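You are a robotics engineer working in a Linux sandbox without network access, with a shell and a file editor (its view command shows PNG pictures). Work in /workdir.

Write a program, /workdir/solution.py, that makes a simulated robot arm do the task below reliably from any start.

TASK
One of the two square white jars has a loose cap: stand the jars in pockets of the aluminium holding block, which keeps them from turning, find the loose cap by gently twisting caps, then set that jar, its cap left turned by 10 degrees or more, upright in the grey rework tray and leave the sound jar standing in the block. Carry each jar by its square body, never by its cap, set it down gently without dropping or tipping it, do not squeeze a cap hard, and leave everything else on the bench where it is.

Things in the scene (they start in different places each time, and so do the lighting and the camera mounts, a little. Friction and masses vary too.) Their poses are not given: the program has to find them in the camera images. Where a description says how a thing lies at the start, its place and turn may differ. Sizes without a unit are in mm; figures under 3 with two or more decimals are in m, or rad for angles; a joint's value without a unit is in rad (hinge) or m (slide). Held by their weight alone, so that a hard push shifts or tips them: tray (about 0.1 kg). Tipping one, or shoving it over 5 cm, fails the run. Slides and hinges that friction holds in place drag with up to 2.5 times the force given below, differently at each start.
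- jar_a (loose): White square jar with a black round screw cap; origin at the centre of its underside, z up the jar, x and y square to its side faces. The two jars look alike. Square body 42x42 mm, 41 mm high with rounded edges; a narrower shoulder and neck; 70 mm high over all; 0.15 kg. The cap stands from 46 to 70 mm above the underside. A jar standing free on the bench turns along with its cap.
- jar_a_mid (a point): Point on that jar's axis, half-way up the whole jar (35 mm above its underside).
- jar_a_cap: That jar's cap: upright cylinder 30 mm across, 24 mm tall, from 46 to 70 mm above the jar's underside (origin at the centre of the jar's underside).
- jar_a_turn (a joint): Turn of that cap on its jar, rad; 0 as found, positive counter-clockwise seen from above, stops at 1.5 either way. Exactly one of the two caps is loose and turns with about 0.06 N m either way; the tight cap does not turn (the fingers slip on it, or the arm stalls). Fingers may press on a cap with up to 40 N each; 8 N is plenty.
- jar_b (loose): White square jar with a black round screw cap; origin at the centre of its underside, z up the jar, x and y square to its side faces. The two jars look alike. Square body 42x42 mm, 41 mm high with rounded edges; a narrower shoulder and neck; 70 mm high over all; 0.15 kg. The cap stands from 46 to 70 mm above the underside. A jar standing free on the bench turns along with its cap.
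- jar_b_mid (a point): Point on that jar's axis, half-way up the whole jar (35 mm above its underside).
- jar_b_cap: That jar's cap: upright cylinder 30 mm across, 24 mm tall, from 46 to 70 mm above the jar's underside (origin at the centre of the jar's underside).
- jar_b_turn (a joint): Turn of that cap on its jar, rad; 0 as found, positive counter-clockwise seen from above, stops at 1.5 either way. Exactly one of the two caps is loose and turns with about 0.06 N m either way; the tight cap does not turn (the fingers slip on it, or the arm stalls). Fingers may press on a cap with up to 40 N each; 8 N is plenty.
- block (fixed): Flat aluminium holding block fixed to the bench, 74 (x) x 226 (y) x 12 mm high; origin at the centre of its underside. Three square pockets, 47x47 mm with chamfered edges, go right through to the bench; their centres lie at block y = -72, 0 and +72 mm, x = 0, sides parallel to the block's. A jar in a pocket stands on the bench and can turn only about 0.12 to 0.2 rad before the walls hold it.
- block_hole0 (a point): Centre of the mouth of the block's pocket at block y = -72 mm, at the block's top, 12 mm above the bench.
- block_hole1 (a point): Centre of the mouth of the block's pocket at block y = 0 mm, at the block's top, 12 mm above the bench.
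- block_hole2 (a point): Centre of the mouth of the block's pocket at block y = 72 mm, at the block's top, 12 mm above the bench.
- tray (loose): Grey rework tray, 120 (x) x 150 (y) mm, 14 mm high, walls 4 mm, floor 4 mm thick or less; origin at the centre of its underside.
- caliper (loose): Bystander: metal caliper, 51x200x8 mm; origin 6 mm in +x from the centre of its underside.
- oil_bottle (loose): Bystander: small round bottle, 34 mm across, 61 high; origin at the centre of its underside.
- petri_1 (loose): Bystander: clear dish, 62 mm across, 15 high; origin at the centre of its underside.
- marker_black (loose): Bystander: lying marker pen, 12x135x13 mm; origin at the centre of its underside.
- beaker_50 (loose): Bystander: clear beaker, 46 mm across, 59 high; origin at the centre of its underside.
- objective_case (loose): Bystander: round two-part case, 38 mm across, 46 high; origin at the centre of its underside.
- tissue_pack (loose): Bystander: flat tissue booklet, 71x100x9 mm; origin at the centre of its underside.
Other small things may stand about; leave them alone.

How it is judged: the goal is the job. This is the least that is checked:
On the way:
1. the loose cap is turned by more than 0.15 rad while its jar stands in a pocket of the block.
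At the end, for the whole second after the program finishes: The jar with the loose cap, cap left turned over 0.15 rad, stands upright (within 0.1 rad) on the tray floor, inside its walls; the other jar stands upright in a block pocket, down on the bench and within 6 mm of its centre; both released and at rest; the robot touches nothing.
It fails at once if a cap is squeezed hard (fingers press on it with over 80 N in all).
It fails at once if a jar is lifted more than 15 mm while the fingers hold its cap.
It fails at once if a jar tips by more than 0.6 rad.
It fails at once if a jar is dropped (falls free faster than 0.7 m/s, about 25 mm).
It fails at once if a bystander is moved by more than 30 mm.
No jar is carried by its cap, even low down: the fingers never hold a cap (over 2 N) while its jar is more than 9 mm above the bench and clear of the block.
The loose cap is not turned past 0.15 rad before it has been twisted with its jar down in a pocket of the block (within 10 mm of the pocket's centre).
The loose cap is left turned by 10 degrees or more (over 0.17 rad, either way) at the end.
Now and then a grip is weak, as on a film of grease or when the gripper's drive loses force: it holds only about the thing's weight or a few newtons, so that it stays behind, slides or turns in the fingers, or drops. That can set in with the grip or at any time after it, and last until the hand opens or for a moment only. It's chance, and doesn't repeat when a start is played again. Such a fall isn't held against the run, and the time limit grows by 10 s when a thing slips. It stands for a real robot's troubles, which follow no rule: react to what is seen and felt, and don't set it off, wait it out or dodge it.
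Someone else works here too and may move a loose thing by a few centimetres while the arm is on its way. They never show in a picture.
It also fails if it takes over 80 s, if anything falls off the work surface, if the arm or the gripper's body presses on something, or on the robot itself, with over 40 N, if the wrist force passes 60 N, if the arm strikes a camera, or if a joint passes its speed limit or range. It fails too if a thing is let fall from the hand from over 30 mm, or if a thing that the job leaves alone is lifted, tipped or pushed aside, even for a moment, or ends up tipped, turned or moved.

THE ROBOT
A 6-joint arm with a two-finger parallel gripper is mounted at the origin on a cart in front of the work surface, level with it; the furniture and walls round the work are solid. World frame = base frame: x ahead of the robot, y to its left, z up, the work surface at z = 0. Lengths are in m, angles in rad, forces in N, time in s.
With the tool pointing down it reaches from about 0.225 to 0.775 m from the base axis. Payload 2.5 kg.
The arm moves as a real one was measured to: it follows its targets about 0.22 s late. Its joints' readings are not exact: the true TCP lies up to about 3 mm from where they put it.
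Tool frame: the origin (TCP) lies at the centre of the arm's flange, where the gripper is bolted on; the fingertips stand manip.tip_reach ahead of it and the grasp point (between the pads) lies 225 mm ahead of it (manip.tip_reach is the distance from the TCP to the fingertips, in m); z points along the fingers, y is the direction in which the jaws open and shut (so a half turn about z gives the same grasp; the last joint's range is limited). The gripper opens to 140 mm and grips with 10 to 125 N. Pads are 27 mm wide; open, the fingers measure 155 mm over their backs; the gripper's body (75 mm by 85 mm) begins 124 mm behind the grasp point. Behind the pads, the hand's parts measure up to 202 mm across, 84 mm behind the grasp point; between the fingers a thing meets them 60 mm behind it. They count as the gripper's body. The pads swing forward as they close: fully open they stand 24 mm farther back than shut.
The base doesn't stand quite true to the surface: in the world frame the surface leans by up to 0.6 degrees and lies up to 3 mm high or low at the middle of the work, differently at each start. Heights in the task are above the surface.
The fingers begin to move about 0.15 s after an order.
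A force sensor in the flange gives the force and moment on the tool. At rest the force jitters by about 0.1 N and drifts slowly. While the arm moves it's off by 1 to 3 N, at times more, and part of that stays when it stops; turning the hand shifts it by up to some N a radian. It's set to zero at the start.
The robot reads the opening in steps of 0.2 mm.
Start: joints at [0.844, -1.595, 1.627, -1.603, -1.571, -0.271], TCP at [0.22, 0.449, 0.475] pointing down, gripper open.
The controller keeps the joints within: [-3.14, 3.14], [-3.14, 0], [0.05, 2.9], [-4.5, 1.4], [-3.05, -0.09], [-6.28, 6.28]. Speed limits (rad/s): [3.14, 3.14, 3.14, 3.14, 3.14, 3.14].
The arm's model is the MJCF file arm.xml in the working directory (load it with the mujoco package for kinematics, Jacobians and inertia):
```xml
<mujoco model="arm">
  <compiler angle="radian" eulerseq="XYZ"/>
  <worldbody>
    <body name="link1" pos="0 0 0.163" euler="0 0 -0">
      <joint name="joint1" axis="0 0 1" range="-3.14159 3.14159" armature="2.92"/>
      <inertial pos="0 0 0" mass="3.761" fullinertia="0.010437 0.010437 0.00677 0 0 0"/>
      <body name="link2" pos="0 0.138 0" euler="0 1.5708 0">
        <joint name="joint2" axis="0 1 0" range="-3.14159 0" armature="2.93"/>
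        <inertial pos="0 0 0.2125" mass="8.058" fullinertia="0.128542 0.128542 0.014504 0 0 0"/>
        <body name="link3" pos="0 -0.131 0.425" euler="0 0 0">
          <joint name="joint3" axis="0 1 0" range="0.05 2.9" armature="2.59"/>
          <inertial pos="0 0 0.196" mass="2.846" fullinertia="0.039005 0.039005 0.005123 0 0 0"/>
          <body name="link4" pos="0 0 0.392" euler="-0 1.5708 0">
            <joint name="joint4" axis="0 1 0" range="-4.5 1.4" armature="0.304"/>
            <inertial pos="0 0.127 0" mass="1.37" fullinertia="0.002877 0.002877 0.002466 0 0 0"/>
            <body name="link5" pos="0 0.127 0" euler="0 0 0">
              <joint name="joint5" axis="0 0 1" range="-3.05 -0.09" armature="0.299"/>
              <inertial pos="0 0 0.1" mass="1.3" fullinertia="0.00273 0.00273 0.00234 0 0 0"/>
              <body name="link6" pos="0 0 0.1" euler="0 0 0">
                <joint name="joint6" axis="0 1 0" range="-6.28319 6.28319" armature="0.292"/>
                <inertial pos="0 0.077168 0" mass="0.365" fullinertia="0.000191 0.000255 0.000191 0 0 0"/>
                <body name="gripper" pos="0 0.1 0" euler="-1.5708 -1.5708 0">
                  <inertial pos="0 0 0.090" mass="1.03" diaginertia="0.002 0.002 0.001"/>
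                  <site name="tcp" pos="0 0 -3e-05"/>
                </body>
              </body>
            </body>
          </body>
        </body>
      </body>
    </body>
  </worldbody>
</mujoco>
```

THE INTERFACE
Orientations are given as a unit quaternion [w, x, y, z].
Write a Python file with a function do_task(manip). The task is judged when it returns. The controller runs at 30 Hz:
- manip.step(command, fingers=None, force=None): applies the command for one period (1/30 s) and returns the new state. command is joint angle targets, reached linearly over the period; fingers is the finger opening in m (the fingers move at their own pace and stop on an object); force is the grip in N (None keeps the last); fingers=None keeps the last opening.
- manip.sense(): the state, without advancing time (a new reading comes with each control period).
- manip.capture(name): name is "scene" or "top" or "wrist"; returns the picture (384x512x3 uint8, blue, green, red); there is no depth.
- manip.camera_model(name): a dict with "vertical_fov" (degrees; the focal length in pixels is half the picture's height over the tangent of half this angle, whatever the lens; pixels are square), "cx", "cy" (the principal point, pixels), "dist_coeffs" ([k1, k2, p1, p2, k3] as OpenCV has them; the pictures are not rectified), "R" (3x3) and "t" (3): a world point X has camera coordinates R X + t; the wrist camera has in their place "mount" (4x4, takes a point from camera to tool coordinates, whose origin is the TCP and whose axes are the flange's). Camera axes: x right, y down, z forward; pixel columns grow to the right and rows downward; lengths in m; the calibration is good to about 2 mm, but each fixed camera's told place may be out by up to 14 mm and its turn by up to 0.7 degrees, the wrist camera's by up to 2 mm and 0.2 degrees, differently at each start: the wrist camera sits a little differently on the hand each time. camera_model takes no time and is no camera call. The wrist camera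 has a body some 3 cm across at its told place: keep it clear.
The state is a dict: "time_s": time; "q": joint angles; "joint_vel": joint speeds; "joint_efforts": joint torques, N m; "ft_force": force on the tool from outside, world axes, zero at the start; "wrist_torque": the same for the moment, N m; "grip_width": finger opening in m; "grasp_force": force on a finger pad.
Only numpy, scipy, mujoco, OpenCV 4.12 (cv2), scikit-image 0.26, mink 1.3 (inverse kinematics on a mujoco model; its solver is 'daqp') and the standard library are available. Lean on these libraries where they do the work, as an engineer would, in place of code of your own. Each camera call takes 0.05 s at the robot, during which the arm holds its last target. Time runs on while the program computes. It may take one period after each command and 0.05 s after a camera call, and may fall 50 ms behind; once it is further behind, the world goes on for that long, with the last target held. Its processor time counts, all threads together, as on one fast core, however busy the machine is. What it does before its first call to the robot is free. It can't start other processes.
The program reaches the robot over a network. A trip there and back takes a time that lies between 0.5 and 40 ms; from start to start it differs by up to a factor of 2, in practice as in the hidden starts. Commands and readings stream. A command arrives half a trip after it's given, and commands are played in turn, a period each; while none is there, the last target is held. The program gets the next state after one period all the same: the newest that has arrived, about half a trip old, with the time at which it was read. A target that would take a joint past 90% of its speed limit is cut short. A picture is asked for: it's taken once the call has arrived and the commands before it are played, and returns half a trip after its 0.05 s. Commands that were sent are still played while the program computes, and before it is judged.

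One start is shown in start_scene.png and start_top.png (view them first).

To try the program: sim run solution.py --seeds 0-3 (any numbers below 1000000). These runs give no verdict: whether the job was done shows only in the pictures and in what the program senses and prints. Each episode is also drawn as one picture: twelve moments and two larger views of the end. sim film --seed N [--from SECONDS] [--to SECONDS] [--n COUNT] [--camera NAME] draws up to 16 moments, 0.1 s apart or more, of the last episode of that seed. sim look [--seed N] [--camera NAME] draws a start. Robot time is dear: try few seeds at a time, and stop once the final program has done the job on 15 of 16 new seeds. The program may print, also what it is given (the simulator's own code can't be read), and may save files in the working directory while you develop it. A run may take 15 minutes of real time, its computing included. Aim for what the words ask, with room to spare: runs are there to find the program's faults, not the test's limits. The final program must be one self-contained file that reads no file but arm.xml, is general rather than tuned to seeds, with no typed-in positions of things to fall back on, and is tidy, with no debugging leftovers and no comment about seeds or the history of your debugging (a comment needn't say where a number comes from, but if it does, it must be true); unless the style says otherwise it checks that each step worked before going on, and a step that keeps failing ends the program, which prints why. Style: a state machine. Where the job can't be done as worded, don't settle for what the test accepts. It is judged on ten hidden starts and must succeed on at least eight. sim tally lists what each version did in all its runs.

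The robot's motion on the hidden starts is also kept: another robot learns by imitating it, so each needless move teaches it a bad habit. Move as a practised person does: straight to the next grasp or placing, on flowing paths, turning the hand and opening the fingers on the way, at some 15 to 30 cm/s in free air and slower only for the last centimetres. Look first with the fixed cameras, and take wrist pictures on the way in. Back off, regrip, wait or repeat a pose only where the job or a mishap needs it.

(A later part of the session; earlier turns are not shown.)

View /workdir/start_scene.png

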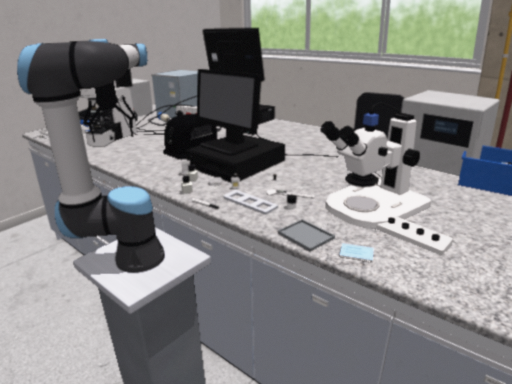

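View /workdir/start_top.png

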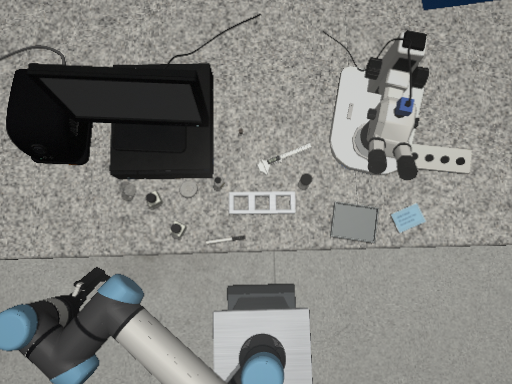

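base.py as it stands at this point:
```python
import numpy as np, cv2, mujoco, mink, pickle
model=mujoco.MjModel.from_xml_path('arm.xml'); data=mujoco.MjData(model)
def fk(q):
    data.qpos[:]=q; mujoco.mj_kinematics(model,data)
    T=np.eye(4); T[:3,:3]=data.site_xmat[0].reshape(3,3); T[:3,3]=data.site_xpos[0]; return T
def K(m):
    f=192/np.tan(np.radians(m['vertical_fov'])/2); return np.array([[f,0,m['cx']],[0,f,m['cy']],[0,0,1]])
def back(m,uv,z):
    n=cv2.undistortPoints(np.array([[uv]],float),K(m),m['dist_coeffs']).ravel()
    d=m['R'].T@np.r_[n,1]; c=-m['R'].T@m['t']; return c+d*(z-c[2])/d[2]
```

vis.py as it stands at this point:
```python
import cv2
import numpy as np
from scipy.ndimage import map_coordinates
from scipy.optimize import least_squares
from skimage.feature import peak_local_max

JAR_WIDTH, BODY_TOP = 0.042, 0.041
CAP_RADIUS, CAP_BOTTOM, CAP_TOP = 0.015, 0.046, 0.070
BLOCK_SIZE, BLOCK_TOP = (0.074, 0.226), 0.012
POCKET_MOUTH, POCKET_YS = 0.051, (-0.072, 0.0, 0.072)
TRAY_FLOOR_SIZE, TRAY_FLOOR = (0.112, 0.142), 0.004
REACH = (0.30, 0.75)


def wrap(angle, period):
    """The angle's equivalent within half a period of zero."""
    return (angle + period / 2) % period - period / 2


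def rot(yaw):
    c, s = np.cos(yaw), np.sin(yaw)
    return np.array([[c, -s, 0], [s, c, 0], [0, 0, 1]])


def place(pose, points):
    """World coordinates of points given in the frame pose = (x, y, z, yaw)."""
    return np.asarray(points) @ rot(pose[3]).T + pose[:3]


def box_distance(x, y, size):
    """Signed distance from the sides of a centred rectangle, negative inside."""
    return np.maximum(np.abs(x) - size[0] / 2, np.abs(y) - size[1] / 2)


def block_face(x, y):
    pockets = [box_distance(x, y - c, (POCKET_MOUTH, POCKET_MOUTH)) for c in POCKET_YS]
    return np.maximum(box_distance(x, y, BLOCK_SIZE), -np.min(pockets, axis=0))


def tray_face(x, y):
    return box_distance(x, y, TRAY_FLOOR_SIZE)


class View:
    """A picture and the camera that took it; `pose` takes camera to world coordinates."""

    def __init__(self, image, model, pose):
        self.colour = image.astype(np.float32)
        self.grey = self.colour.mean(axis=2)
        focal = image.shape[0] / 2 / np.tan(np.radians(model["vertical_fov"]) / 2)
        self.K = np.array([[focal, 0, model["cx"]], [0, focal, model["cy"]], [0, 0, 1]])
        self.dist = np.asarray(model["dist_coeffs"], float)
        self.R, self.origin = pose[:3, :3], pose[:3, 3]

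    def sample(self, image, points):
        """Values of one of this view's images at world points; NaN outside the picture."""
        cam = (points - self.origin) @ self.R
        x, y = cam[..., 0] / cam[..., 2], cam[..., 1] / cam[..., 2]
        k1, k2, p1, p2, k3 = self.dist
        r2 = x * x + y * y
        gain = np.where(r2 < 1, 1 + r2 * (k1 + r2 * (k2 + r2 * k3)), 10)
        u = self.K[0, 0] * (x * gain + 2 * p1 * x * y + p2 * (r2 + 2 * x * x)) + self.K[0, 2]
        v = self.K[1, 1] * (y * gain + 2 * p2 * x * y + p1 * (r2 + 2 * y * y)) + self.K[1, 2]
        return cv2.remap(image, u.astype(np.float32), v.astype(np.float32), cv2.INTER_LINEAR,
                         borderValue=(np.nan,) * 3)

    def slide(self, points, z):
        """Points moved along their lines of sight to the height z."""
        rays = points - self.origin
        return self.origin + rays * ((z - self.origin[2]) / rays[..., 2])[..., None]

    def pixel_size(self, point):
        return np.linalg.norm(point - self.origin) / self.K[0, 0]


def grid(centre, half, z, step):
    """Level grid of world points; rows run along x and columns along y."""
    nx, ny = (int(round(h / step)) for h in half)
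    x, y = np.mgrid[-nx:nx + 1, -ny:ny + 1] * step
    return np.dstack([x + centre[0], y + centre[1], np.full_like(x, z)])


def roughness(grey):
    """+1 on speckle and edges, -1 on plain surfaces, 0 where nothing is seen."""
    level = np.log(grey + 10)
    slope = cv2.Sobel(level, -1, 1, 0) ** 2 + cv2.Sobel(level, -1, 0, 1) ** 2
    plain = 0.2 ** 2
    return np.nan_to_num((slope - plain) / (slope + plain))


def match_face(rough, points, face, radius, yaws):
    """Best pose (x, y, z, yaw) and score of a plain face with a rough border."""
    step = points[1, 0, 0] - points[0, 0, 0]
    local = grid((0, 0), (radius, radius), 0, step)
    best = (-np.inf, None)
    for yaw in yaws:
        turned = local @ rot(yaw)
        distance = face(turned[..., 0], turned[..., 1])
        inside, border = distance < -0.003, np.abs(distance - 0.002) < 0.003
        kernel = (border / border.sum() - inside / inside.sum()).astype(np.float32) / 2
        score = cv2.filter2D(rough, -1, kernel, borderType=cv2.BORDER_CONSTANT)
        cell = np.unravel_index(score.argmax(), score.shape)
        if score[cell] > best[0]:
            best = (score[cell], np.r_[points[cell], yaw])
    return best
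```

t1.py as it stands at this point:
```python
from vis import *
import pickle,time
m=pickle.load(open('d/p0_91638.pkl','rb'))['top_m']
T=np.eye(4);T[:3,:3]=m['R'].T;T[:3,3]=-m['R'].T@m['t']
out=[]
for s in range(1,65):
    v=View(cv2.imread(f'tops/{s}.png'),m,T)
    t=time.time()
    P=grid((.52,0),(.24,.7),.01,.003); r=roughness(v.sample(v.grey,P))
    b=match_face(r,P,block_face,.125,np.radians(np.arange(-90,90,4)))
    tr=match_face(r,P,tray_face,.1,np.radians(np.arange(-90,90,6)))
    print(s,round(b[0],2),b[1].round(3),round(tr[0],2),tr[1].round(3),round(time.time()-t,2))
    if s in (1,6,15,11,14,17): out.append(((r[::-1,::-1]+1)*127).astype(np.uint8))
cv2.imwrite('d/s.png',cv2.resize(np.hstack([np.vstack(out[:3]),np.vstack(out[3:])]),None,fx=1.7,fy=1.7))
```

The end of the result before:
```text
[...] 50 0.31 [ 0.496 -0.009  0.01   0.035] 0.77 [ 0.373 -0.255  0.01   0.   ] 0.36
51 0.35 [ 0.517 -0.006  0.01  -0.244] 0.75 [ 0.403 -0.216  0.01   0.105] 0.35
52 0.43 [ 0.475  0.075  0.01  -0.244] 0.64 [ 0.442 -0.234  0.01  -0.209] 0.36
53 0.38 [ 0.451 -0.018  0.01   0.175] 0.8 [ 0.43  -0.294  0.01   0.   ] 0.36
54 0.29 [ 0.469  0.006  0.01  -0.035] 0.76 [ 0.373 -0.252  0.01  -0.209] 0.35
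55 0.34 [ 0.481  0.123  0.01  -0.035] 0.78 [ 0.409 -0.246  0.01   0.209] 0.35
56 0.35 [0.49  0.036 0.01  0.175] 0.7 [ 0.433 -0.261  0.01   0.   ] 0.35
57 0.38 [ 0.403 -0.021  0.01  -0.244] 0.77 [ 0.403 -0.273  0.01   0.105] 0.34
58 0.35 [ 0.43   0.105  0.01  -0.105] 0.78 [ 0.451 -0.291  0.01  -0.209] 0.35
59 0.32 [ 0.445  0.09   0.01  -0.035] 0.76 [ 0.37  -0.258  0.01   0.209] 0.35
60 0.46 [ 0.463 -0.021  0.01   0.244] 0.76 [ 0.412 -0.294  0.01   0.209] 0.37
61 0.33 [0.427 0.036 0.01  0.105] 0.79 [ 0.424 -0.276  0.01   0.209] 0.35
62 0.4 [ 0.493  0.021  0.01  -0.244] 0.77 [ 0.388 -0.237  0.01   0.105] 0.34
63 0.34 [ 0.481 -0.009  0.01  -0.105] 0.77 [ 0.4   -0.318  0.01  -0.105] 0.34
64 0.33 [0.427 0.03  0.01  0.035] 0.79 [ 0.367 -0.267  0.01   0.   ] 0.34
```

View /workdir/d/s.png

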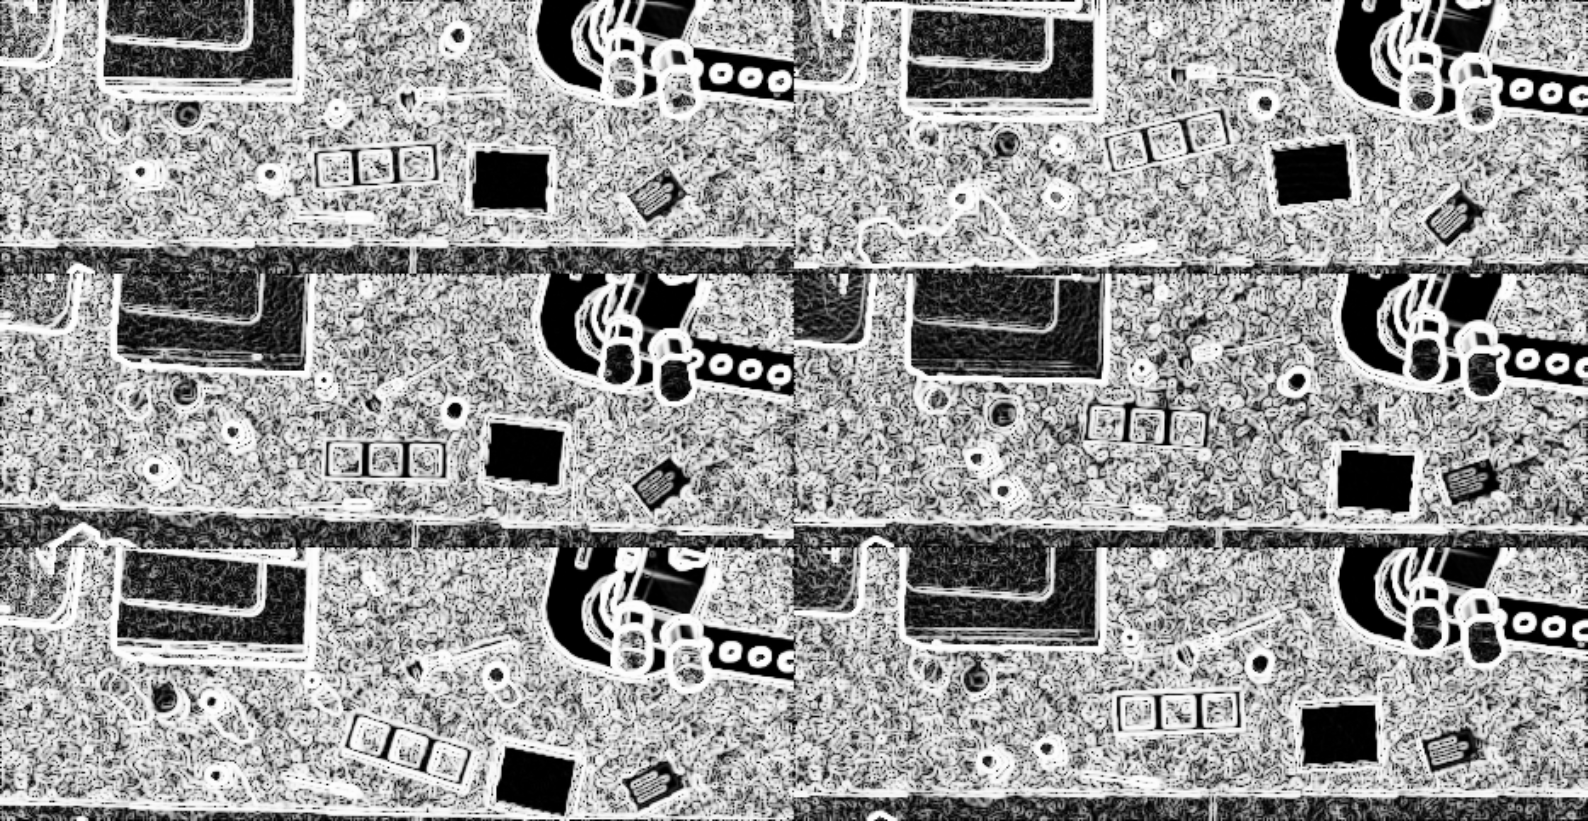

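```bash
cd /workdir; python - <<'E'
s=open('vis.py').read()
s=s[:s.index('def match_face')]
s+='''
def within_reach(points):
    radius = np.hypot(points[..., 0], points[..., 1])
    return (radius > REACH[0]) & (radius < REACH[1])


def match_face(view, points, face, yaws):
    """Score and pose (x, y, z, yaw) of the best match to a plain face with a rough border."""
    rough = roughness(view.sample(view.grey, points))
    local = grid((0, 0), (0.125, 0.125), 0, points[1, 0, 0] - points[0, 0, 0])
    reachable = within_reach(points)
    best = (-np.inf, None)
    for yaw in yaws:
        turned = local @ rot(yaw)
        distance = face(turned[..., 0], turned[..., 1])
        inside, border = distance < -0.004, np.abs(distance - 0.002) < 0.003
        kernel = (border / border.sum() - inside / inside.sum()).astype(np.float32) / 2
        score = cv2.filter2D(rough, -1, kernel, borderType=cv2.BORDER_CONSTANT) * reachable
        cell = np.unravel_index(score.argmax(), score.shape)
        if score[cell] > best[0]:
            best = (score[cell], np.r_[points[cell], yaw])
    return best


def dark_spots(view, points):
    """Centres of cap-sized dark spots that are lighter all round, clearest first."""
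    step = points[1, 0, 0] - points[0, 0, 0]
    level = np.log(view.sample(view.grey, points) + 10)
    level = np.nan_to_num(level, nan=np.log(10))
    local = grid((0, 0), (0.025, 0.025), 0, step)
    radius, bearing = np.hypot(local[..., 0], local[..., 1]), np.arctan2(local[..., 1], local[..., 0])

    def mean(mask):
        return cv2.filter2D(level, -1, (mask / mask.sum()).astype(np.float32))

    ring = (radius > 0.017) & (radius < 0.025)
    sides = np.sort([mean(ring & (np.cos(bearing - a) > 0.85)) for a in np.arange(6) * np.pi / 3], axis=0)
    contrast = sides[:4].mean(axis=0) - mean(radius < 0.013)
    cells = peak_local_max(contrast, min_distance=int(0.015 / step), threshold_abs=0.25, num_peaks=8,
                           exclude_border=False)
    return [points[tuple(cell)] for cell in cells]


def first_edges(profiles, threshold):
    """Fractional index of the first step in each profile that exceeds the threshold; NaN if none."""
    change = np.linalg.norm(profiles - profiles[:, :1], axis=2)
    slope = np.linalg.norm(np.gradient(profiles, axis=1), axis=2)
    first = (change > np.reshape(threshold, (-1, 1))).argmax(axis=1)
    index = np.arange(profiles.shape[1])
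    falling = np.diff(slope, axis=1, append=np.inf) < 0
    peak = (falling & (index >= first[:, None] - 1)).argmax(axis=1)
    rows = np.arange(len(profiles))
    before, at, after = (slope[rows, peak + k] for k in (-1, 0, 1))
    shift = np.clip((after - before) / (2 * (2 * at - before - after) + 1e-6), -1, 1)
    return np.where((first > 0) & (peak > 0), peak + shift, np.nan)


def fit_cap(view, spot):
    """Fits a cap's outline round a dark spot.

    Returns the underside centre of the jar that would have this cap, the cap's radius if its top
    is at the spot's height, and the share of the outline that fits; None without an outline.
    """
    pixel = view.pixel_size(spot)
    bearings = np.linspace(0, 2 * np.pi, 72, endpoint=False)
    outward = np.c_[np.cos(bearings), np.sin(bearings), 0 * bearings]
    radii = np.arange(0.005, 0.030, pixel / 2)
    profiles = view.sample(view.grey, spot + outward[:, None] * radii[:, None])
    profiles[:, 0] = shade = np.median(profiles[:, 0])
    profiles = np.maximum(profiles, shade)
    edges = first_edges(profiles[..., None], 12 + 0.2 * shade)
    found = np.isfinite(edges)
    if found.sum() < 30:
        return None
    upper = spot + outward[found] * (radii[0] + edges[found] * pixel / 2)[:, None]
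    side = (view.slide(upper, spot[2] - (CAP_TOP - CAP_BOTTOM)) - upper)[:, :2]

    def misses(cap):
        offset = cap[:2] - upper[:, :2]
        along = np.clip((offset * side).sum(axis=1) / (side * side).sum(axis=1), 0, 1)
        return (np.linalg.norm(offset - along[:, None] * side, axis=1) - cap[2]) / pixel

    fit = least_squares(misses, [*spot[:2], CAP_RADIUS], loss="cauchy", f_scale=0.5, x_scale=pixel, ftol=1e-4)
    top = view.origin + (np.r_[fit.x[:2], spot[2]] - view.origin) * CAP_RADIUS / fit.x[2]
    return np.r_[fit.x[:2], spot[2]], top, fit.x[2], np.sum(np.abs(fit.fun) < 1) / len(bearings)


def body_yaw(view, base):
    """Turn of the square body (modulo a quarter turn) and how well its edges show."""
    pixel = view.pixel_size(base)
    yaws = np.radians(np.arange(0, 360, 1.5))
    normal = np.c_[np.cos(yaws), np.sin(yaws), 0 * yaws][:, None, None]
    tangent = np.c_[-np.sin(yaws), np.cos(yaws), 0 * yaws][:, None, None]
    along = np.linspace(-0.017, 0.017, 24)[None, :, None, None]
    across = (JAR_WIDTH / 2 - 0.0005 + pixel * np.arange(-2, 3))[None, None, :, None]
    points = base + [0, 0, BODY_TOP - 0.002] + normal * across + tangent * along
    level = np.log(view.sample(view.colour, points.reshape(-1, 5, 3)) + 10).reshape(len(yaws), 24, 5, 3)
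    steps = level[:, :, 2:] - level[:, :, :-2]
    top = view.slide(points[:, :, 2], base[2] + CAP_TOP) - base
    hidden = np.hypot(top[..., 0], top[..., 1]) < CAP_RADIUS + 2 * pixel
    steps[hidden] = 0
    steps = np.nan_to_num(steps)
    steps /= np.linalg.norm(steps, axis=3, keepdims=True) + 0.15
    score = np.linalg.norm(steps.mean(axis=1), axis=2).max(axis=1).reshape(4, -1).mean(axis=0)
    return yaws[score.argmax()], score.max(), score
'''
open('vis.py','w').write(s)
E
cat > t1.py <<'E'
from vis import *
import pickle,time
m=pickle.load(open('d/p0_91638.pkl','rb'))['top_m']
T=np.eye(4);T[:3,:3]=m['R'].T;T[:3,3]=-m['R'].T@m['t']
out=[]
for s in range(1,65):
    v=View(cv2.imread(f'tops/{s}.png'),m,T)
    t=time.time()
    r=''
    for sp in dark_spots(v,grid((.52,0),(.24,.7),.07,.0025)):
        f=fit_cap(v,sp)
        if f is None or not within_reach(sp): continue
        b=f[0]-[0,0,.07]; y=body_yaw(v,b)
        r+=' | %.2f %5.2f r%.1f q%.2f y%.2f'%(*f[0][:2],f[2]*1e3,f[3],y[1])
        if b[1]>.15 and f[2]>.0125:
            im=np.nan_to_num(v.sample(v.colour,grid(b,(.04,.04),.039,.0008))).astype(np.uint8)
            c=place(np.r_[0,0,0,y[0]],np.array([[1,1,0],[1,-1,0],[-1,-1,0],[-1,1,0]])*.026)
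            cv2.polylines(im,[np.int32(c[:,1::-1]/.0008+50)],True,(0,0,255)); out.append(im)
    print(s,r,round(time.time()-t,2))
out+=[out[0]*0]*(-len(out)%15)
cv2.imwrite('d/s.png',np.vstack([np.hstack(out[i:i+15]) for i in range(0,len(out),15)]))
E
python t1.py
```

View /workdir/d/s.png

```text
1  | 0.27  0.54 r18.3 q0.49 y0.46 | 0.45  0.43 r14.5 q1.00 y0.51 | 0.45  0.21 r14.7 q1.00 y0.48 | 0.68 -0.10 r18.3 q1.00 y0.51 0.09
2  | 0.27  0.52 r18.5 q0.58 y0.51 | 0.52 -0.13 r18.0 q0.99 y0.49 | 0.49  0.39 r14.4 q1.00 y0.46 0.07
3  | 0.28  0.52 r18.0 q0.51 y0.48 | 0.55 -0.11 r18.6 q1.00 y0.49 | 0.45  0.34 r14.5 q1.00 y0.43 | 0.38  0.29 r14.8 q1.00 y0.50 0.08
4  | 0.39  0.40 r14.5 q1.00 y0.47 | 0.40  0.31 r14.5 q1.00 y0.44 | 0.54 -0.11 r19.0 q0.99 y0.53 0.08
5  | 0.27  0.52 r20.6 q0.62 y0.54 | 0.48  0.38 r13.9 q1.00 y0.38 | 0.50 -0.14 r18.3 q1.00 y0.53 | 0.37  0.25 r14.2 q1.00 y0.48 0.08
6  | 0.41  0.41 r14.4 q1.00 y0.49 | 0.48  0.28 r14.4 q1.00 y0.46 | 0.28  0.57 r9.7 q0.38 y0.34 | 0.51 -0.10 r18.4 q0.94 y0.52 0.08
7  | 0.27  0.56 r21.5 q0.54 y0.52 | 0.38  0.40 r14.5 q1.00 y0.45 | 0.41  0.24 r14.6 q1.00 y0.42 | 0.57 -0.11 r19.0 q1.00 y0.54 0.09
8  | 0.51 -0.14 r18.3 q1.00 y0.50 | 0.41  0.43 r14.5 q1.00 y0.44 | 0.42  0.24 r14.6 q1.00 y0.39 | 0.52  0.15 r9.1 q0.65 y0.44 0.08
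9  | 0.43  0.41 r14.3 q1.00 y0.50 | 0.39  0.25 r14.6 q1.00 y0.49 | 0.52 -0.20 r18.1 q0.94 y0.49 0.08
10  | 0.43  0.33 r13.8 q1.00 y0.46 | 0.39  0.44 r14.2 q1.00 y0.49 | 0.51 -0.14 r18.2 q0.96 y0.49 0.07
11  | 0.48  0.31 r14.4 q1.00 y0.48 | 0.36  0.31 r14.4 q1.00 y0.46 | 0.53 -0.17 r18.3 q1.00 y0.51 0.08
12  | 0.40  0.43 r13.7 q1.00 y0.49 | 0.47  0.33 r14.0 q1.00 y0.46 | 0.52 -0.09 r18.2 q1.00 y0.52 0.08
13  | 0.27  0.52 r21.2 q0.50 y0.51 | 0.40  0.41 r14.4 q1.00 y0.46 | 0.43  0.21 r14.7 q1.00 y0.48 | 0.52 -0.16 r19.0 q1.00 y0.51 0.08
14  | 0.41  0.23 r14.9 q0.99 y0.45 | 0.41  0.39 r14.4 q1.00 y0.48 | 0.57 -0.13 r18.6 q0.94 y0.50 | 0.50  0.23 r9.8 q0.83 y0.38 0.08
15  | 0.38  0.32 r14.9 q1.00 y0.48 | 0.43  0.36 r14.5 q1.00 y0.50 | 0.27  0.54 r18.9 q0.49 y0.51 0.08
16  | 0.39  0.37 r14.3 q1.00 y0.50 | 0.39  0.24 r14.4 q1.00 y0.50 | 0.55 -0.15 r18.2 q1.00 y0.50 | 0.58  0.16 r15.8 q0.58 y0.50 0.08
17  | 0.27  0.53 r18.9 q0.54 y0.44 | 0.38  0.34 r14.8 q1.00 y0.48 | 0.40  0.24 r14.9 q1.00 y0.49 | 0.55 -0.12 r18.9 q0.99 y0.49 | 0.59  0.10 r9.4 q1.00 y0.33 0.09
18  | 0.50  0.40 r14.3 q1.00 y0.43 | 0.55 -0.12 r18.2 q1.00 y0.52 | 0.38  0.21 r14.5 q1.00 y0.52 0.08
19  | 0.50 -0.13 r18.3 q1.00 y0.52 | 0.47  0.42 r14.2 q1.00 y0.50 | 0.38  0.28 r14.3 q1.00 y0.42 | 0.27  0.52 r18.1 q0.61 y0.47 0.09
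20  | 0.40  0.39 r13.9 q1.00 y0.43 | 0.46  0.23 r13.9 q1.00 y0.47 | 0.51 -0.10 r17.9 q1.00 y0.50 | 0.52  0.13 r8.6 q0.53 y0.33 | 0.58  0.19 r21.5 q0.56 y0.52 0.09
21  | 0.48  0.36 r14.9 q0.94 y0.50 0.07
22  | 0.48 -0.14 r18.3 q1.00 y0.49 | 0.42  0.38 r14.4 q1.00 y0.50 | 0.36  0.30 r14.3 q1.00 y0.47 0.08
23  | 0.41  0.37 r13.8 q1.00 y0.38 | 0.46  0.23 r14.1 q1.00 y0.40 | 0.56 -0.16 r17.9 q1.00 y0.50 0.08
24  | 0.51  0.32 r14.7 q1.00 y0.46 | 0.40  0.30 r14.7 q1.00 y0.50 | 0.50 -0.12 r18.6 q1.00 y0.53 0.08
25  | 0.49  0.35 r14.2 q1.00 y0.46 | 0.43  0.29 r14.2 q1.00 y0.44 | 0.52 -0.17 r18.3 q1.00 y0.44 0.08
26  | 0.27  0.54 r20.4 q0.57 y0.53 | 0.44  0.44 r14.4 q1.00 y0.44 | 0.41  0.25 r14.6 q1.00 y0.43 | 0.65 -0.02 r18.6 q1.00 y0.49 0.08
27  | 0.48  0.36 r14.1 q1.00 y0.44 | 0.40  0.34 r14.0 q1.00 y0.45 | 0.55 -0.14 r17.9 q0.99 y0.52 0.08
28  | 0.27  0.55 r17.8 q0.54 y0.49 | 0.48  0.43 r14.7 q1.00 y0.49 | 0.46  0.34 r14.6 q0.96 y0.49 | 0.55 -0.13 r18.4 q1.00 y0.50 0.08
29  | 0.47  0.42 r14.0 q1.00 y0.46 | 0.41  0.30 r14.1 q1.00 y0.50 | 0.50 -0.14 r18.8 q1.00 y0.53 0.08
30  | 0.48  0.32 r13.9 q0.96 y0.50 | 0.52 -0.12 r18.0 q1.00 y0.49 | 0.38  0.25 r14.3 q1.00 y0.50 0.08
31  | 0.48  0.36 r14.7 q1.00 y0.44 | 0.54 -0.15 r18.1 q0.99 y0.51 | 0.45  0.25 r14.8 q0.99 y0.44 | 0.58  0.17 r15.3 q0.61 y0.48 0.08
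32  | 0.43  0.45 r14.0 q1.00 y0.49 | 0.27  0.54 r20.2 q0.61 y0.52 | 0.45  0.24 r14.4 q1.00 y0.46 | 0.49 -0.14 r18.7 q1.00 y0.54 0.08
33  | 0.38  0.37 r14.0 q1.00 y0.49 | 0.34  0.21 r13.9 q1.00 y0.46 | 0.51 -0.19 r18.3 q0.99 y0.50 0.08
34  | 0.47  0.34 r14.7 q1.00 y0.48 | 0.39  0.25 r14.7 q1.00 y0.45 | 0.27  0.53 r19.9 q0.57 y0.45 | 0.51 -0.14 r18.6 q1.00 y0.48 0.08
35  | 0.27  0.54 r18.7 q0.49 y0.43 | 0.51  0.37 r14.8 q1.00 y0.43 | 0.42  0.32 r15.0 q1.00 y0.44 | 0.55 -0.18 r19.3 q0.97 y0.49 0.08
36  | 0.46  0.43 r14.3 q1.00 y0.44 | 0.34  0.20 r14.6 q1.00 y0.48 | 0.49 -0.20 r18.6 q0.96 y0.51 0.08
37  | 0.27  0.52 r18.4 q0.61 y0.49 | 0.49 -0.17 r18.6 q1.00 y0.52 | 0.44  0.31 r14.3 q1.00 y0.51 | 0.37  0.24 r14.5 q1.00 y0.43 0.08
38  | 0.40  0.38 r14.7 q1.00 y0.42 | 0.42  0.27 r14.7 q1.00 y0.47 | 0.27  0.53 r14.7 q0.58 y0.37 | 0.52 -0.14 r19.2 q0.94 y0.50 0.08
39  | 0.56 -0.12 r18.1 q1.00 y0.51 | 0.38  0.23 r14.2 q1.00 y0.46 | 0.42  0.33 r14.1 q1.00 y0.48 0.08
40  | 0.51  0.38 r14.8 q1.00 y0.44 | 0.43  0.28 r14.8 q1.00 y0.43 | 0.54 -0.13 r19.1 q1.00 y0.51 0.08
41  | 0.36  0.43 r14.8 q1.00 y0.52 | 0.36  0.31 r14.6 q1.00 y0.50 | 0.50 -0.11 r19.1 q0.99 y0.51 0.07
42  | 0.47  0.43 r14.6 q1.00 y0.49 | 0.40  0.28 r14.6 q1.00 y0.46 | 0.52 -0.15 r18.6 q1.00 y0.49 | 0.28  0.55 r19.6 q0.65 y0.49 0.08
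43  | 0.36  0.41 r14.4 q1.00 y0.51 | 0.27  0.51 r19.2 q0.54 y0.50 | 0.57 -0.17 r18.5 q1.00 y0.53 | 0.40  0.21 r14.6 q1.00 y0.49 0.08
44  | 0.49  0.37 r13.8 q1.00 y0.47 | 0.40  0.28 r14.1 q1.00 y0.47 | 0.54 -0.19 r18.0 q1.00 y0.49 | 0.27  0.51 r19.7 q0.57 y0.51 0.08
45  | 0.36  0.30 r13.9 q1.00 y0.47 | 0.44  0.38 r14.0 q1.00 y0.46 | 0.52 -0.14 r17.8 q1.00 y0.47 0.08
46  | 0.46  0.28 r14.9 q1.00 y0.48 | 0.43  0.37 r14.1 q1.00 y0.52 | 0.52 -0.20 r18.7 q1.00 y0.53 | 0.55  0.13 r10.0 q1.00 y0.39 0.08
47  | 0.44  0.39 r14.5 q0.99 y0.42 | 0.41  0.21 r15.0 q1.00 y0.50 | 0.58 -0.20 r18.8 q1.00 y0.53 | 0.27  0.52 r17.0 q0.40 y0.40 | 0.62  0.06 r9.3 q1.00 y0.36 0.08
48  | 0.47  0.40 r13.9 q1.00 y0.50 | 0.35  0.19 r14.1 q1.00 y0.44 | 0.54 -0.16 r18.0 q1.00 y0.51 0.08
49  | 0.45  0.18 r14.9 q0.96 y0.49 | 0.38  0.35 r14.4 q1.00 y0.43 | 0.53  0.11 r10.2 q0.94 y0.41 | 0.51 -0.14 r19.3 q0.96 y0.50 0.08
50  | 0.27  0.52 r18.9 q0.50 y0.51 | 0.36  0.29 r14.2 q1.00 y0.42 | 0.42  0.37 r14.3 q1.00 y0.45 | 0.48 -0.18 r18.1 q0.97 y0.50 0.08
51  | 0.40  0.26 r13.6 q0.76 y0.46 | 0.57 -0.16 r18.6 q1.00 y0.51 | 0.42  0.41 r14.7 q1.00 y0.47 | 0.61  0.09 r9.1 q0.90 y0.41 | 0.28  0.59 r9.1 q0.39 y0.29 0.08
52  | 0.46  0.36 r13.9 q1.00 y0.47 | 0.39  0.23 r13.8 q1.00 y0.42 | 0.27  0.53 r18.5 q0.54 y0.47 | 0.51 -0.11 r17.7 q1.00 y0.47 0.08
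53  | 0.51  0.37 r14.3 q1.00 y0.48 | 0.43  0.21 r14.5 q1.00 y0.51 | 0.52 -0.16 r18.0 q0.97 y0.53 0.08
54  | 0.28  0.53 r17.3 q0.49 y0.46 | 0.44  0.40 r14.6 q1.00 y0.43 | 0.37  0.22 r14.4 q1.00 y0.47 | 0.54 -0.16 r18.6 q0.97 y0.48 0.08
55  | 0.45  0.37 r14.5 q1.00 y0.52 | 0.27  0.54 r19.5 q0.57 y0.52 | 0.37  0.24 r14.4 q1.00 y0.50 | 0.57 -0.11 r18.3 q0.99 y0.52 0.08
56  | 0.42  0.38 r13.7 q1.00 y0.50 | 0.43  0.30 r13.9 q1.00 y0.49 | 0.55 -0.13 r17.7 q1.00 y0.44 | 0.65 -0.34 r8.8 q0.58 y0.28 0.07
57  | 0.43  0.39 r14.3 q1.00 y0.42 | 0.40  0.26 r14.7 q1.00 y0.50 | 0.49 -0.14 r18.3 q1.00 y0.51 0.08
58  | 0.44  0.46 r14.4 q1.00 y0.47 | 0.46  0.34 r14.6 q1.00 y0.49 | 0.27  0.55 r22.8 q0.50 y0.50 | 0.54 -0.13 r18.3 q0.99 y0.44 | 0.57  0.12 r9.3 q0.65 y0.36 0.08
59  | 0.54 -0.11 r18.6 q1.00 y0.52 | 0.34  0.40 r14.2 q1.00 y0.48 | 0.36  0.27 r14.3 q1.00 y0.46 0.08
60  | 0.50  0.33 r14.6 q1.00 y0.47 | 0.39  0.25 r14.6 q1.00 y0.46 | 0.51 -0.20 r18.6 q0.99 y0.47 0.08
61  | 0.28  0.51 r17.2 q0.46 y0.46 | 0.45  0.41 r14.8 q1.00 y0.48 | 0.55 -0.20 r18.7 q1.00 y0.51 0.08
62  | 0.42  0.41 r14.3 q1.00 y0.49 | 0.37  0.26 r14.6 q1.00 y0.46 | 0.50 -0.17 r18.7 q1.00 y0.53 0.07
63  | 0.36  0.35 r14.1 q1.00 y0.44 | 0.39  0.24 r14.3 q1.00 y0.45 | 0.27  0.50 r19.1 q0.57 y0.45 | 0.54 -0.18 r18.2 q0.99 y0.48 0.08
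64  | 0.53 -0.16 r18.5 q1.00 y0.52 | 0.44  0.34 r14.7 q1.00 y0.49 | 0.36  0.23 r14.8 q1.00 y0.41 0.08
```

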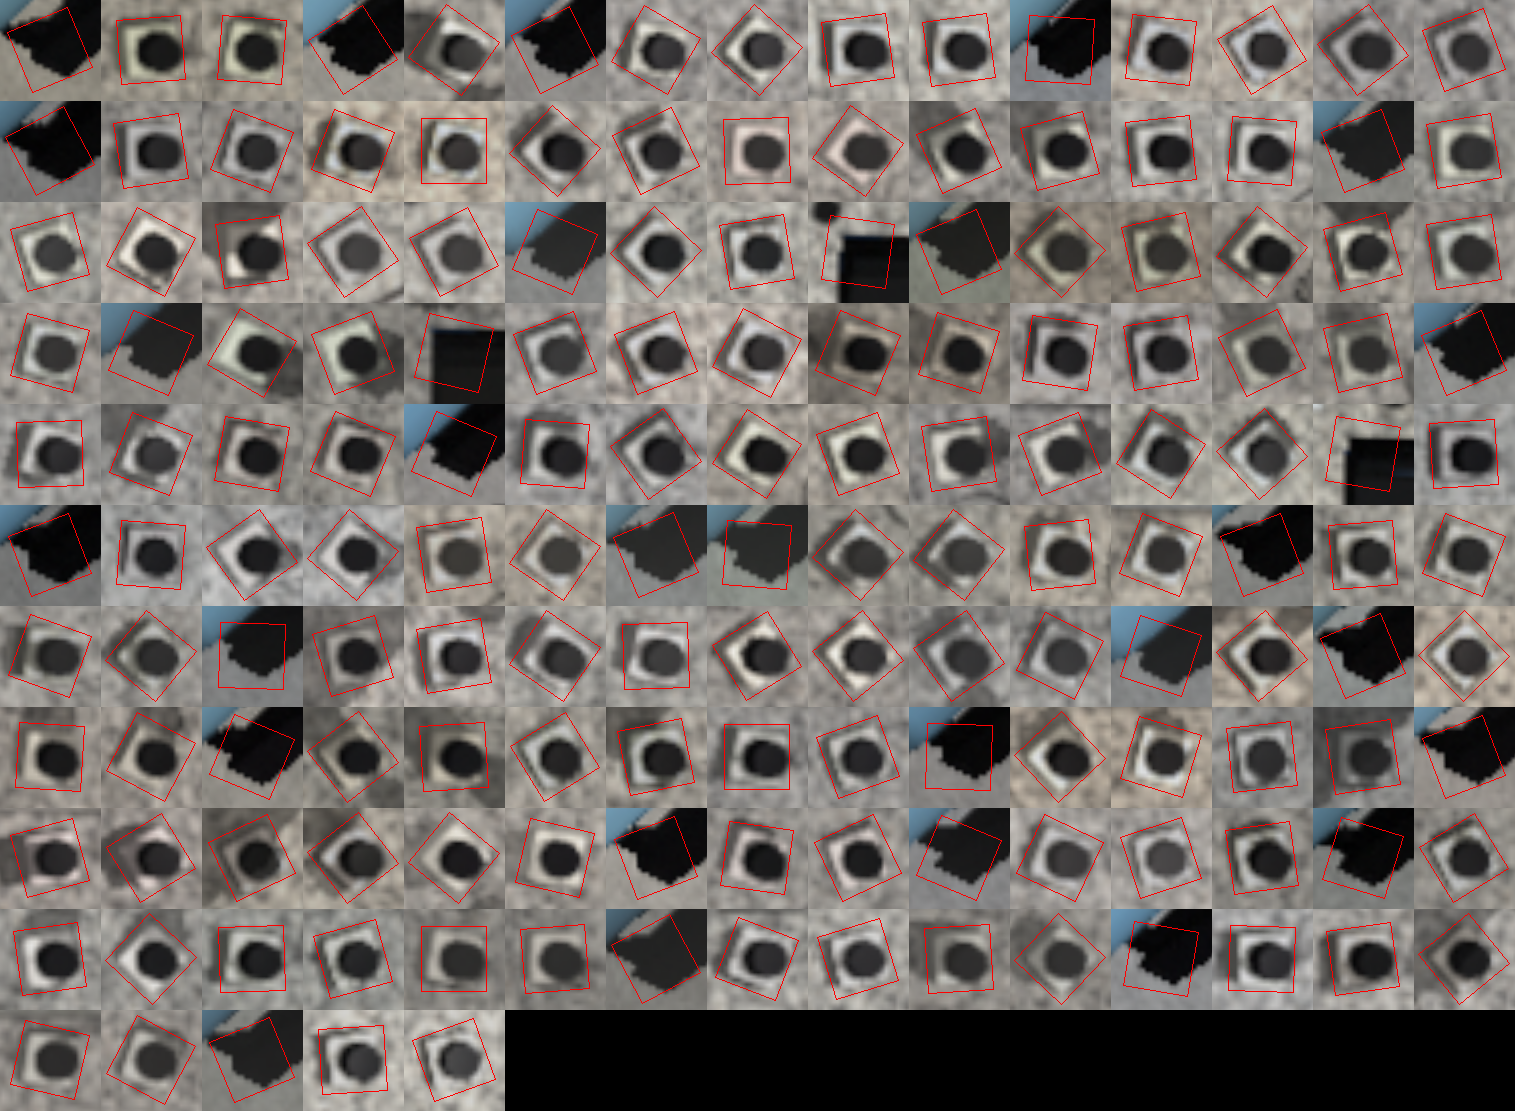

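```bash
cd /workdir; python - <<'E'
s=open('vis.py').read()
s=s.replace("""    cells = peak_local_max(contrast, min_distance=int(0.015 / step), threshold_abs=0.25, num_peaks=8,
                           exclude_border=False)""","""    cells = peak_local_max(contrast * within_reach(points), min_distance=int(0.015 / step), threshold_abs=0.25,
                           num_peaks=12, exclude_border=False)""")
s+='''

def rectangle_outline(size, y=0.0, sign=1):
    """Points along a rectangle's sides, clear of its corners, and their normals (outward times sign)."""
    points, normals = [], []
    for axis in (0, 1):
        reach = size[1 - axis] / 2 - 0.004
        for side in (-1, 1):
            for along in np.linspace(-reach, reach, int(reach / 0.0015)):
                normals.append(np.eye(3)[axis] * side * sign)
                points.append(np.eye(3)[axis] * side * size[axis] / 2 + np.eye(3)[1 - axis] * along + [0, y, 0])
    return np.array(points), np.array(normals)


BLOCK_OUTLINE = [np.vstack(part) for part in zip(
    rectangle_outline(BLOCK_SIZE), *(rectangle_outline((POCKET_MOUTH,) * 2, y, -1) for y in POCKET_YS))]
TRAY_OUTLINE = rectangle_outline(TRAY_FLOOR_SIZE)


def fit_face(view, pose, outline, depth, height_sd):
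    """Refines the pose of a plain face from where its colour ends; also returns the number of fitting points."""
    points, normals = outline
    pixel = view.pixel_size(pose[:3])
    offsets = np.arange(-depth, depth, pixel / 2)
    height = pose[2]
    for _ in range(2):
        world, outward = place(pose, points), normals @ rot(pose[3]).T
        profiles = view.sample(view.colour, world[:, None] + outward[:, None] * offsets[:, None])
        shade = profiles[:, :3].mean(axis=(1, 2))
        profiles[:, 0] = profiles[:, :3].mean(axis=1)
        edges = first_edges(profiles, 6 + 0.1 * shade)
        found = np.isfinite(edges) & (profiles.mean(axis=2).min(axis=1) > 0.2 * np.nanpercentile(shade, 75))
        if found.sum() < 30:
            return pose, 0
        seen = world[found] + outward[found] * (offsets[0] + edges[found] * pixel / 2)[:, None]

        def misses(p):
            local = (view.slide(seen, p[2]) - p[:3]) @ rot(p[3])
            across = ((local - points[found]) * normals[found]).sum(axis=1) - p[4]
            return np.r_[across / pixel, (p[2] - height) / height_sd, p[4] / 0.001]

        fit = least_squares(misses, np.r_[pose, 0], loss="cauchy", f_scale=0.7,
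                            x_scale=[pixel, pixel, 4 * pixel, 0.01, pixel], ftol=1e-4)
        pose = fit.x[:4]
    fit_face.dbg=(seen,fit.fun[:-2],fit.x[4],np.flatnonzero(found))
    return pose, int(np.sum(np.abs(fit.fun) < 1))
'''
open('vis.py','w').write(s)
E
cat > t2.py <<'E'
from vis import *
from base import fk
import pickle,time
d=pickle.load(open('d/s1.pkl','rb')); cam=d['cam']
def mk(p,dt=0): return View(p['im'],cam,fk(p['a']['q']-p['a']['joint_vel']*dt)@cam['mount'])
for i,p in enumerate(d['pics'][:7]):
  for dt in (0,.025,.05):
    v=mk(p,dt); t=time.time(); r=''
    for c in ((.454,.428),(.446,.213)):
      for sp in dark_spots(v,grid(c,(.07,.07),.07,.002)):
        f=fit_cap(v,sp)
        if f is None or f[3]<.6: continue
        y=body_yaw(v,f[1]-[0,0,.07])
        r+=f' | {(f[0]*1e3).round(1)} {(f[1]*1e3).round(1)} r{f[2]*1e3:.2f} q{f[3]:.2f} yaw {np.degrees(y[0]):.0f} {y[1]:.2f} {np.median(y[2]):.2f}'
    print(i,dt,r,round(time.time()-t,3))
ims=[]
for i,c,face,ol,z in ((7,(.467,.035,.1),block_face,BLOCK_OUTLINE,.012),(6,(.467,.035,.1),block_face,BLOCK_OUTLINE,.012),(8,(.443,-.2,0),tray_face,TRAY_OUTLINE,.004)):
    v=mk(d['pics'][i]); t=time.time()
    sc,pose=match_face(v,grid(c,(.16,.16),z,.002),face,c[2]+np.radians([-4,-2,0,2,4]))
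    t1=time.time()-t
    p2,n=fit_face(v,pose,ol,.005,.003)
    print(sc,pose,p2,n,fit_face.dbg[2],t1,time.time()-t)
    seen,res,_,idx=fit_face.dbg
    if i==7: print('outer',np.median(res[idx<188]),'inner',np.median(res[idx>=188]),len(ol[0]))
    G=grid(c,(.07,.13),z,.0004); im=np.nan_to_num(v.sample(v.colour,G)).astype(np.uint8)
    for s_,r in zip(seen,res): cv2.circle(im,tuple(np.int32((s_-G[0,0])[1::-1]/.0004+.5).tolist()),1,(0,255,0) if abs(r)<1 else (0,0,255),-1)
    ims.append(im)
cv2.imwrite('d/s.png',np.vstack(ims))
E
python t2.py; python t1.py | awk '{n=0; for(i=1;i<=NF;i++) if($i~/^r1[345]\./ && substr($(i+1),2)+0>0.7) n++; if(n!=2) print}'; python t2.py >/dev/null
```

View /workdir/d/s.png

```text
0 0  | [463.1 419.8  70. ] [463.1 418.4  64.2] r14.73 q0.96 yaw 4 0.60 0.22 0.042
0 0.025  | [463.1 419.8  70. ] [463.  418.5  64.4] r14.74 q0.96 yaw 4 0.60 0.22 0.034
0 0.05  | [463.  419.8  70. ] [463.  418.5  64.4] r14.74 q0.96 yaw 4 0.60 0.22 0.037
1 0  | [463.3 420.   70. ] [463.3 418.1  63.6] r14.62 q0.93 yaw 7 0.53 0.15 0.039
1 0.025  | [463.3 420.   70. ] [463.3 418.   63.5] r14.61 q0.93 yaw 7 0.53 0.15 0.035
1 0.05  | [463.3 420.   70. ] [463.3 418.1  63.8] r14.63 q0.94 yaw 7 0.53 0.15 0.032
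2 0  | [463.1 415.8  70. ] [463.1 414.1  64.3] r14.66 q0.93 yaw 6 0.53 0.16 0.035
2 0.025  | [463.2 418.2  70. ] [463.2 416.6  64.3] r14.66 q0.94 yaw 6 0.53 0.16 0.037
2 0.05  | [463.3 420.7  70. ] [463.3 419.1  64.6] r14.67 q0.96 yaw 6 0.53 0.16 0.034
3 0  | [462.9 406.6  70. ] [462.9 406.5  69.2] r14.95 q0.99 yaw 4 0.51 0.25 0.032
3 0.025  | [463.  413.3  70. ] [463.  413.1  68.4] r14.90 q0.97 yaw 4 0.51 0.26 0.028
3 0.05  | [462.9 420.1  70. ] [462.9 419.9  68.3] r14.90 q0.97 yaw 4 0.52 0.26 0.031
4 0  | [462.3 404.2  70. ] [462.3 404.4  69.4] r14.96 q0.96 yaw 4 0.63 0.14 0.036
4 0.025  | [462.5 411.   70. ] [462.5 411.2  68.8] r14.93 q0.97 yaw 4 0.63 0.14 | [459.6 193.9  70. ] [459.6 192.8  68.4] r14.90 q0.68 yaw 80 0.60 0.26 0.033
4 0.05  | [462.5 417.7  70. ] [462.6 418.1  68.3] r14.90 q0.94 yaw 4 0.63 0.14 | [459.7 201.   70. ] [459.7 199.8  68.1] r14.89 q0.68 yaw 80 0.60 0.26 0.043
5 0  | [459.8 201.   70. ] [459.9 199.3  64.5] r14.68 q0.93 yaw 82 0.55 0.22 0.033
5 0.025  | [459.7 201.   70. ] [459.8 199.2  64.4] r14.67 q0.94 yaw 82 0.55 0.22 0.031
5 0.05  | [459.7 201.   70. ] [459.8 199.2  64.4] r14.67 q0.94 yaw 82 0.55 0.22 0.034
6 0  | [461.1 185.7  70. ] [461.1 185.6  69.1] r14.95 q1.00 yaw 78 0.57 0.21 0.017
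6 0.025  | [460.3 193.3  70. ] [460.3 193.2  68.8] r14.93 q1.00 yaw 78 0.56 0.20 0.025
6 0.05  | [459.4 201.   70. ] [459.4 200.9  67.9] r14.88 q0.99 yaw 78 0.57 0.21 0.02
0.5696649 [0.477      0.021      0.012      0.06509341] [0.47722563 0.0207141  0.01205949 0.074565  ] 263 -0.00010293899806071325 0.013695478439331055 0.022397994995117188
outer 0.07292236926564731 inner -0.07009220199166281 356
0.27686715 [0.479      0.007      0.012      0.06509341] [0.47870354 0.00667058 0.01261315 0.07502578] 119 -0.00011349816443545035 0.01328587532043457 0.02067399024963379
0.62815773 [ 0.453      -0.218       0.004      -0.06981317] [ 0.45404629 -0.21006009  0.03201712 -0.04527578] 89 -0.002617887951213103 0.012616872787475586 0.02595067024230957
```

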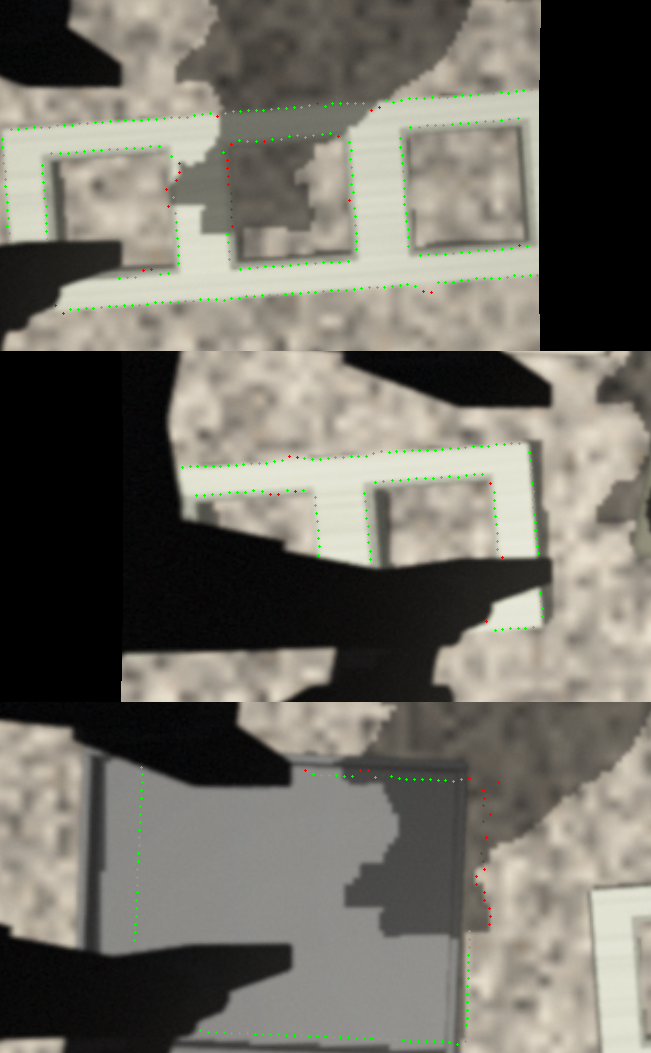

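```bash
cd /workdir; cat > t3.py <<'E'
import vis
from vis import *
from base import fk
import pickle,time
d=pickle.load(open('d/s1.pkl','rb')); cam=d['cam']
def mk(p,dt=0.05): return View(p['im'],cam,fk(p['a']['q']-p['a']['joint_vel']*dt)@cam['mount'])
for h in (.024,.022,.020,.018,.016):
  vis.CAP_BOTTOM=.07-h; print(h)
  for i,p in enumerate(d['pics'][:7]):
    v=mk(p); r=''
    for c in ((.454,.428),(.446,.213)):
      for sp in dark_spots(v,grid(c,(.07,.07),.07,.002)):
        sp[2]=.058+h/2
        f=fit_cap(v,sp)
        if f is None or f[3]<.6: continue
        r+=f' | {(f[0]*1e3).round(1)} {(f[1]*1e3).round(1)} r{f[2]*1e3:.2f} q{f[3]:.2f}'
    print(i,r)
E
python t3.py
```

```text
0.024
0  | [463.  419.8  70. ] [463.  418.5  64.4] r14.74 q0.96
1  | [463.3 420.   70. ] [463.3 418.1  63.8] r14.63 q0.94
2  | [463.3 420.7  70. ] [463.3 419.1  64.6] r14.67 q0.96
3  | [462.9 420.1  70. ] [462.9 419.9  68.3] r14.90 q0.97
4  | [462.5 417.7  70. ] [462.6 418.1  68.3] r14.90 q0.94 | [459.7 201.   70. ] [459.7 199.8  68.1] r14.89 q0.68
5  | [459.7 201.   70. ] [459.8 199.2  64.4] r14.67 q0.94
6  | [459.4 201.   70. ] [459.4 200.9  67.9] r14.88 q0.99
0.022
0  | [463.  419.7  69. ] [463.  419.1  66.2] r14.87 q0.97
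1  | [463.3 419.9  69. ] [463.3 419.   66. ] r14.82 q0.99
2  | [463.2 420.6  69. ] [463.2 419.9  66.5] r14.85 q0.99
3  | [462.9 420.   69. ] [462.9 419.9  68.4] r14.96 q0.97
4  | [462.5 417.8  69. ] [462.5 417.7  69.6] r15.04 q0.94 | [459.6 201.5  69. ] [459.6 200.   66.7] r14.86 q0.76
5  | [459.7 200.9  69. ] [459.8 200.2  66.8] r14.87 q0.94
6  | [459.4 200.9  69. ] [459.4 200.9  68.3] r14.96 q0.99
0.02
0  | [463.  419.7  68. ] [463.  419.8  68.3] r15.01 q0.99
1  | [463.2 419.8  68. ] [463.2 419.9  68.3] r15.02 q0.99
2  | [463.1 420.5  68. ] [463.1 420.7  68.7] r15.05 q0.99
3  | [462.9 419.9  68. ] [462.9 420.   68.9] r15.05 q0.99
4  | [462.5 417.9  68. ] [462.4 417.3  71. ] r15.18 q0.96
5  | [459.7 200.8  68. ] [459.7 201.1  69.1] r15.06 q0.97
6  | [459.4 200.9  68. ] [459.4 200.9  68.4] r15.02 q0.99
0.018
0  | [462.9 419.6  67. ] [462.9 420.4  70.4] r15.16 q0.99
1  | [463.1 419.7  67. ] [463.1 420.7  70.3] r15.20 q0.96
2  | [463.1 420.5  67. ] [463.1 421.4  70.2] r15.19 q0.96
3  | [462.9 419.8  67. ] [462.9 420.1  69.2] r15.14 q0.99
4  | [462.5 418.   67. ] [462.4 416.9  72.3] r15.32 q0.97 | [459.6 202.4  67. ] [459.6 201.8  66. ] r14.94 q0.65
5  | [459.7 200.7  67. ] [459.6 202.   71.3] r15.26 q0.96
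6  | [459.4 200.8  67. ] [459.4 200.9  68.5] r15.09 q0.99
0.016
0  | [462.9 419.6  66. ] [462.9 421.1  72.4] r15.31 q0.99
1  | [463.1 419.6  66. ] [463.1 421.5  72.3] r15.39 q0.94
2  | [463.1 420.4  66. ] [463.1 422.1  71.8] r15.36 q0.97
3  | [462.9 419.8  66. ] [462.9 420.1  69.2] r15.20 q0.99
4  | [462.5 418.1  66. ] [462.4 416.5  73.6] r15.46 q0.94 | [459.6 203.   66. ] [459.6 201.9  64.2] r14.89 q0.67
5  | [459.6 200.7  66. ] [459.5 203.1  74.1] r15.49 q0.89
6  | [459.4 200.7  66. ] [459.4 200.9  68.4] r15.14 q0.99
```

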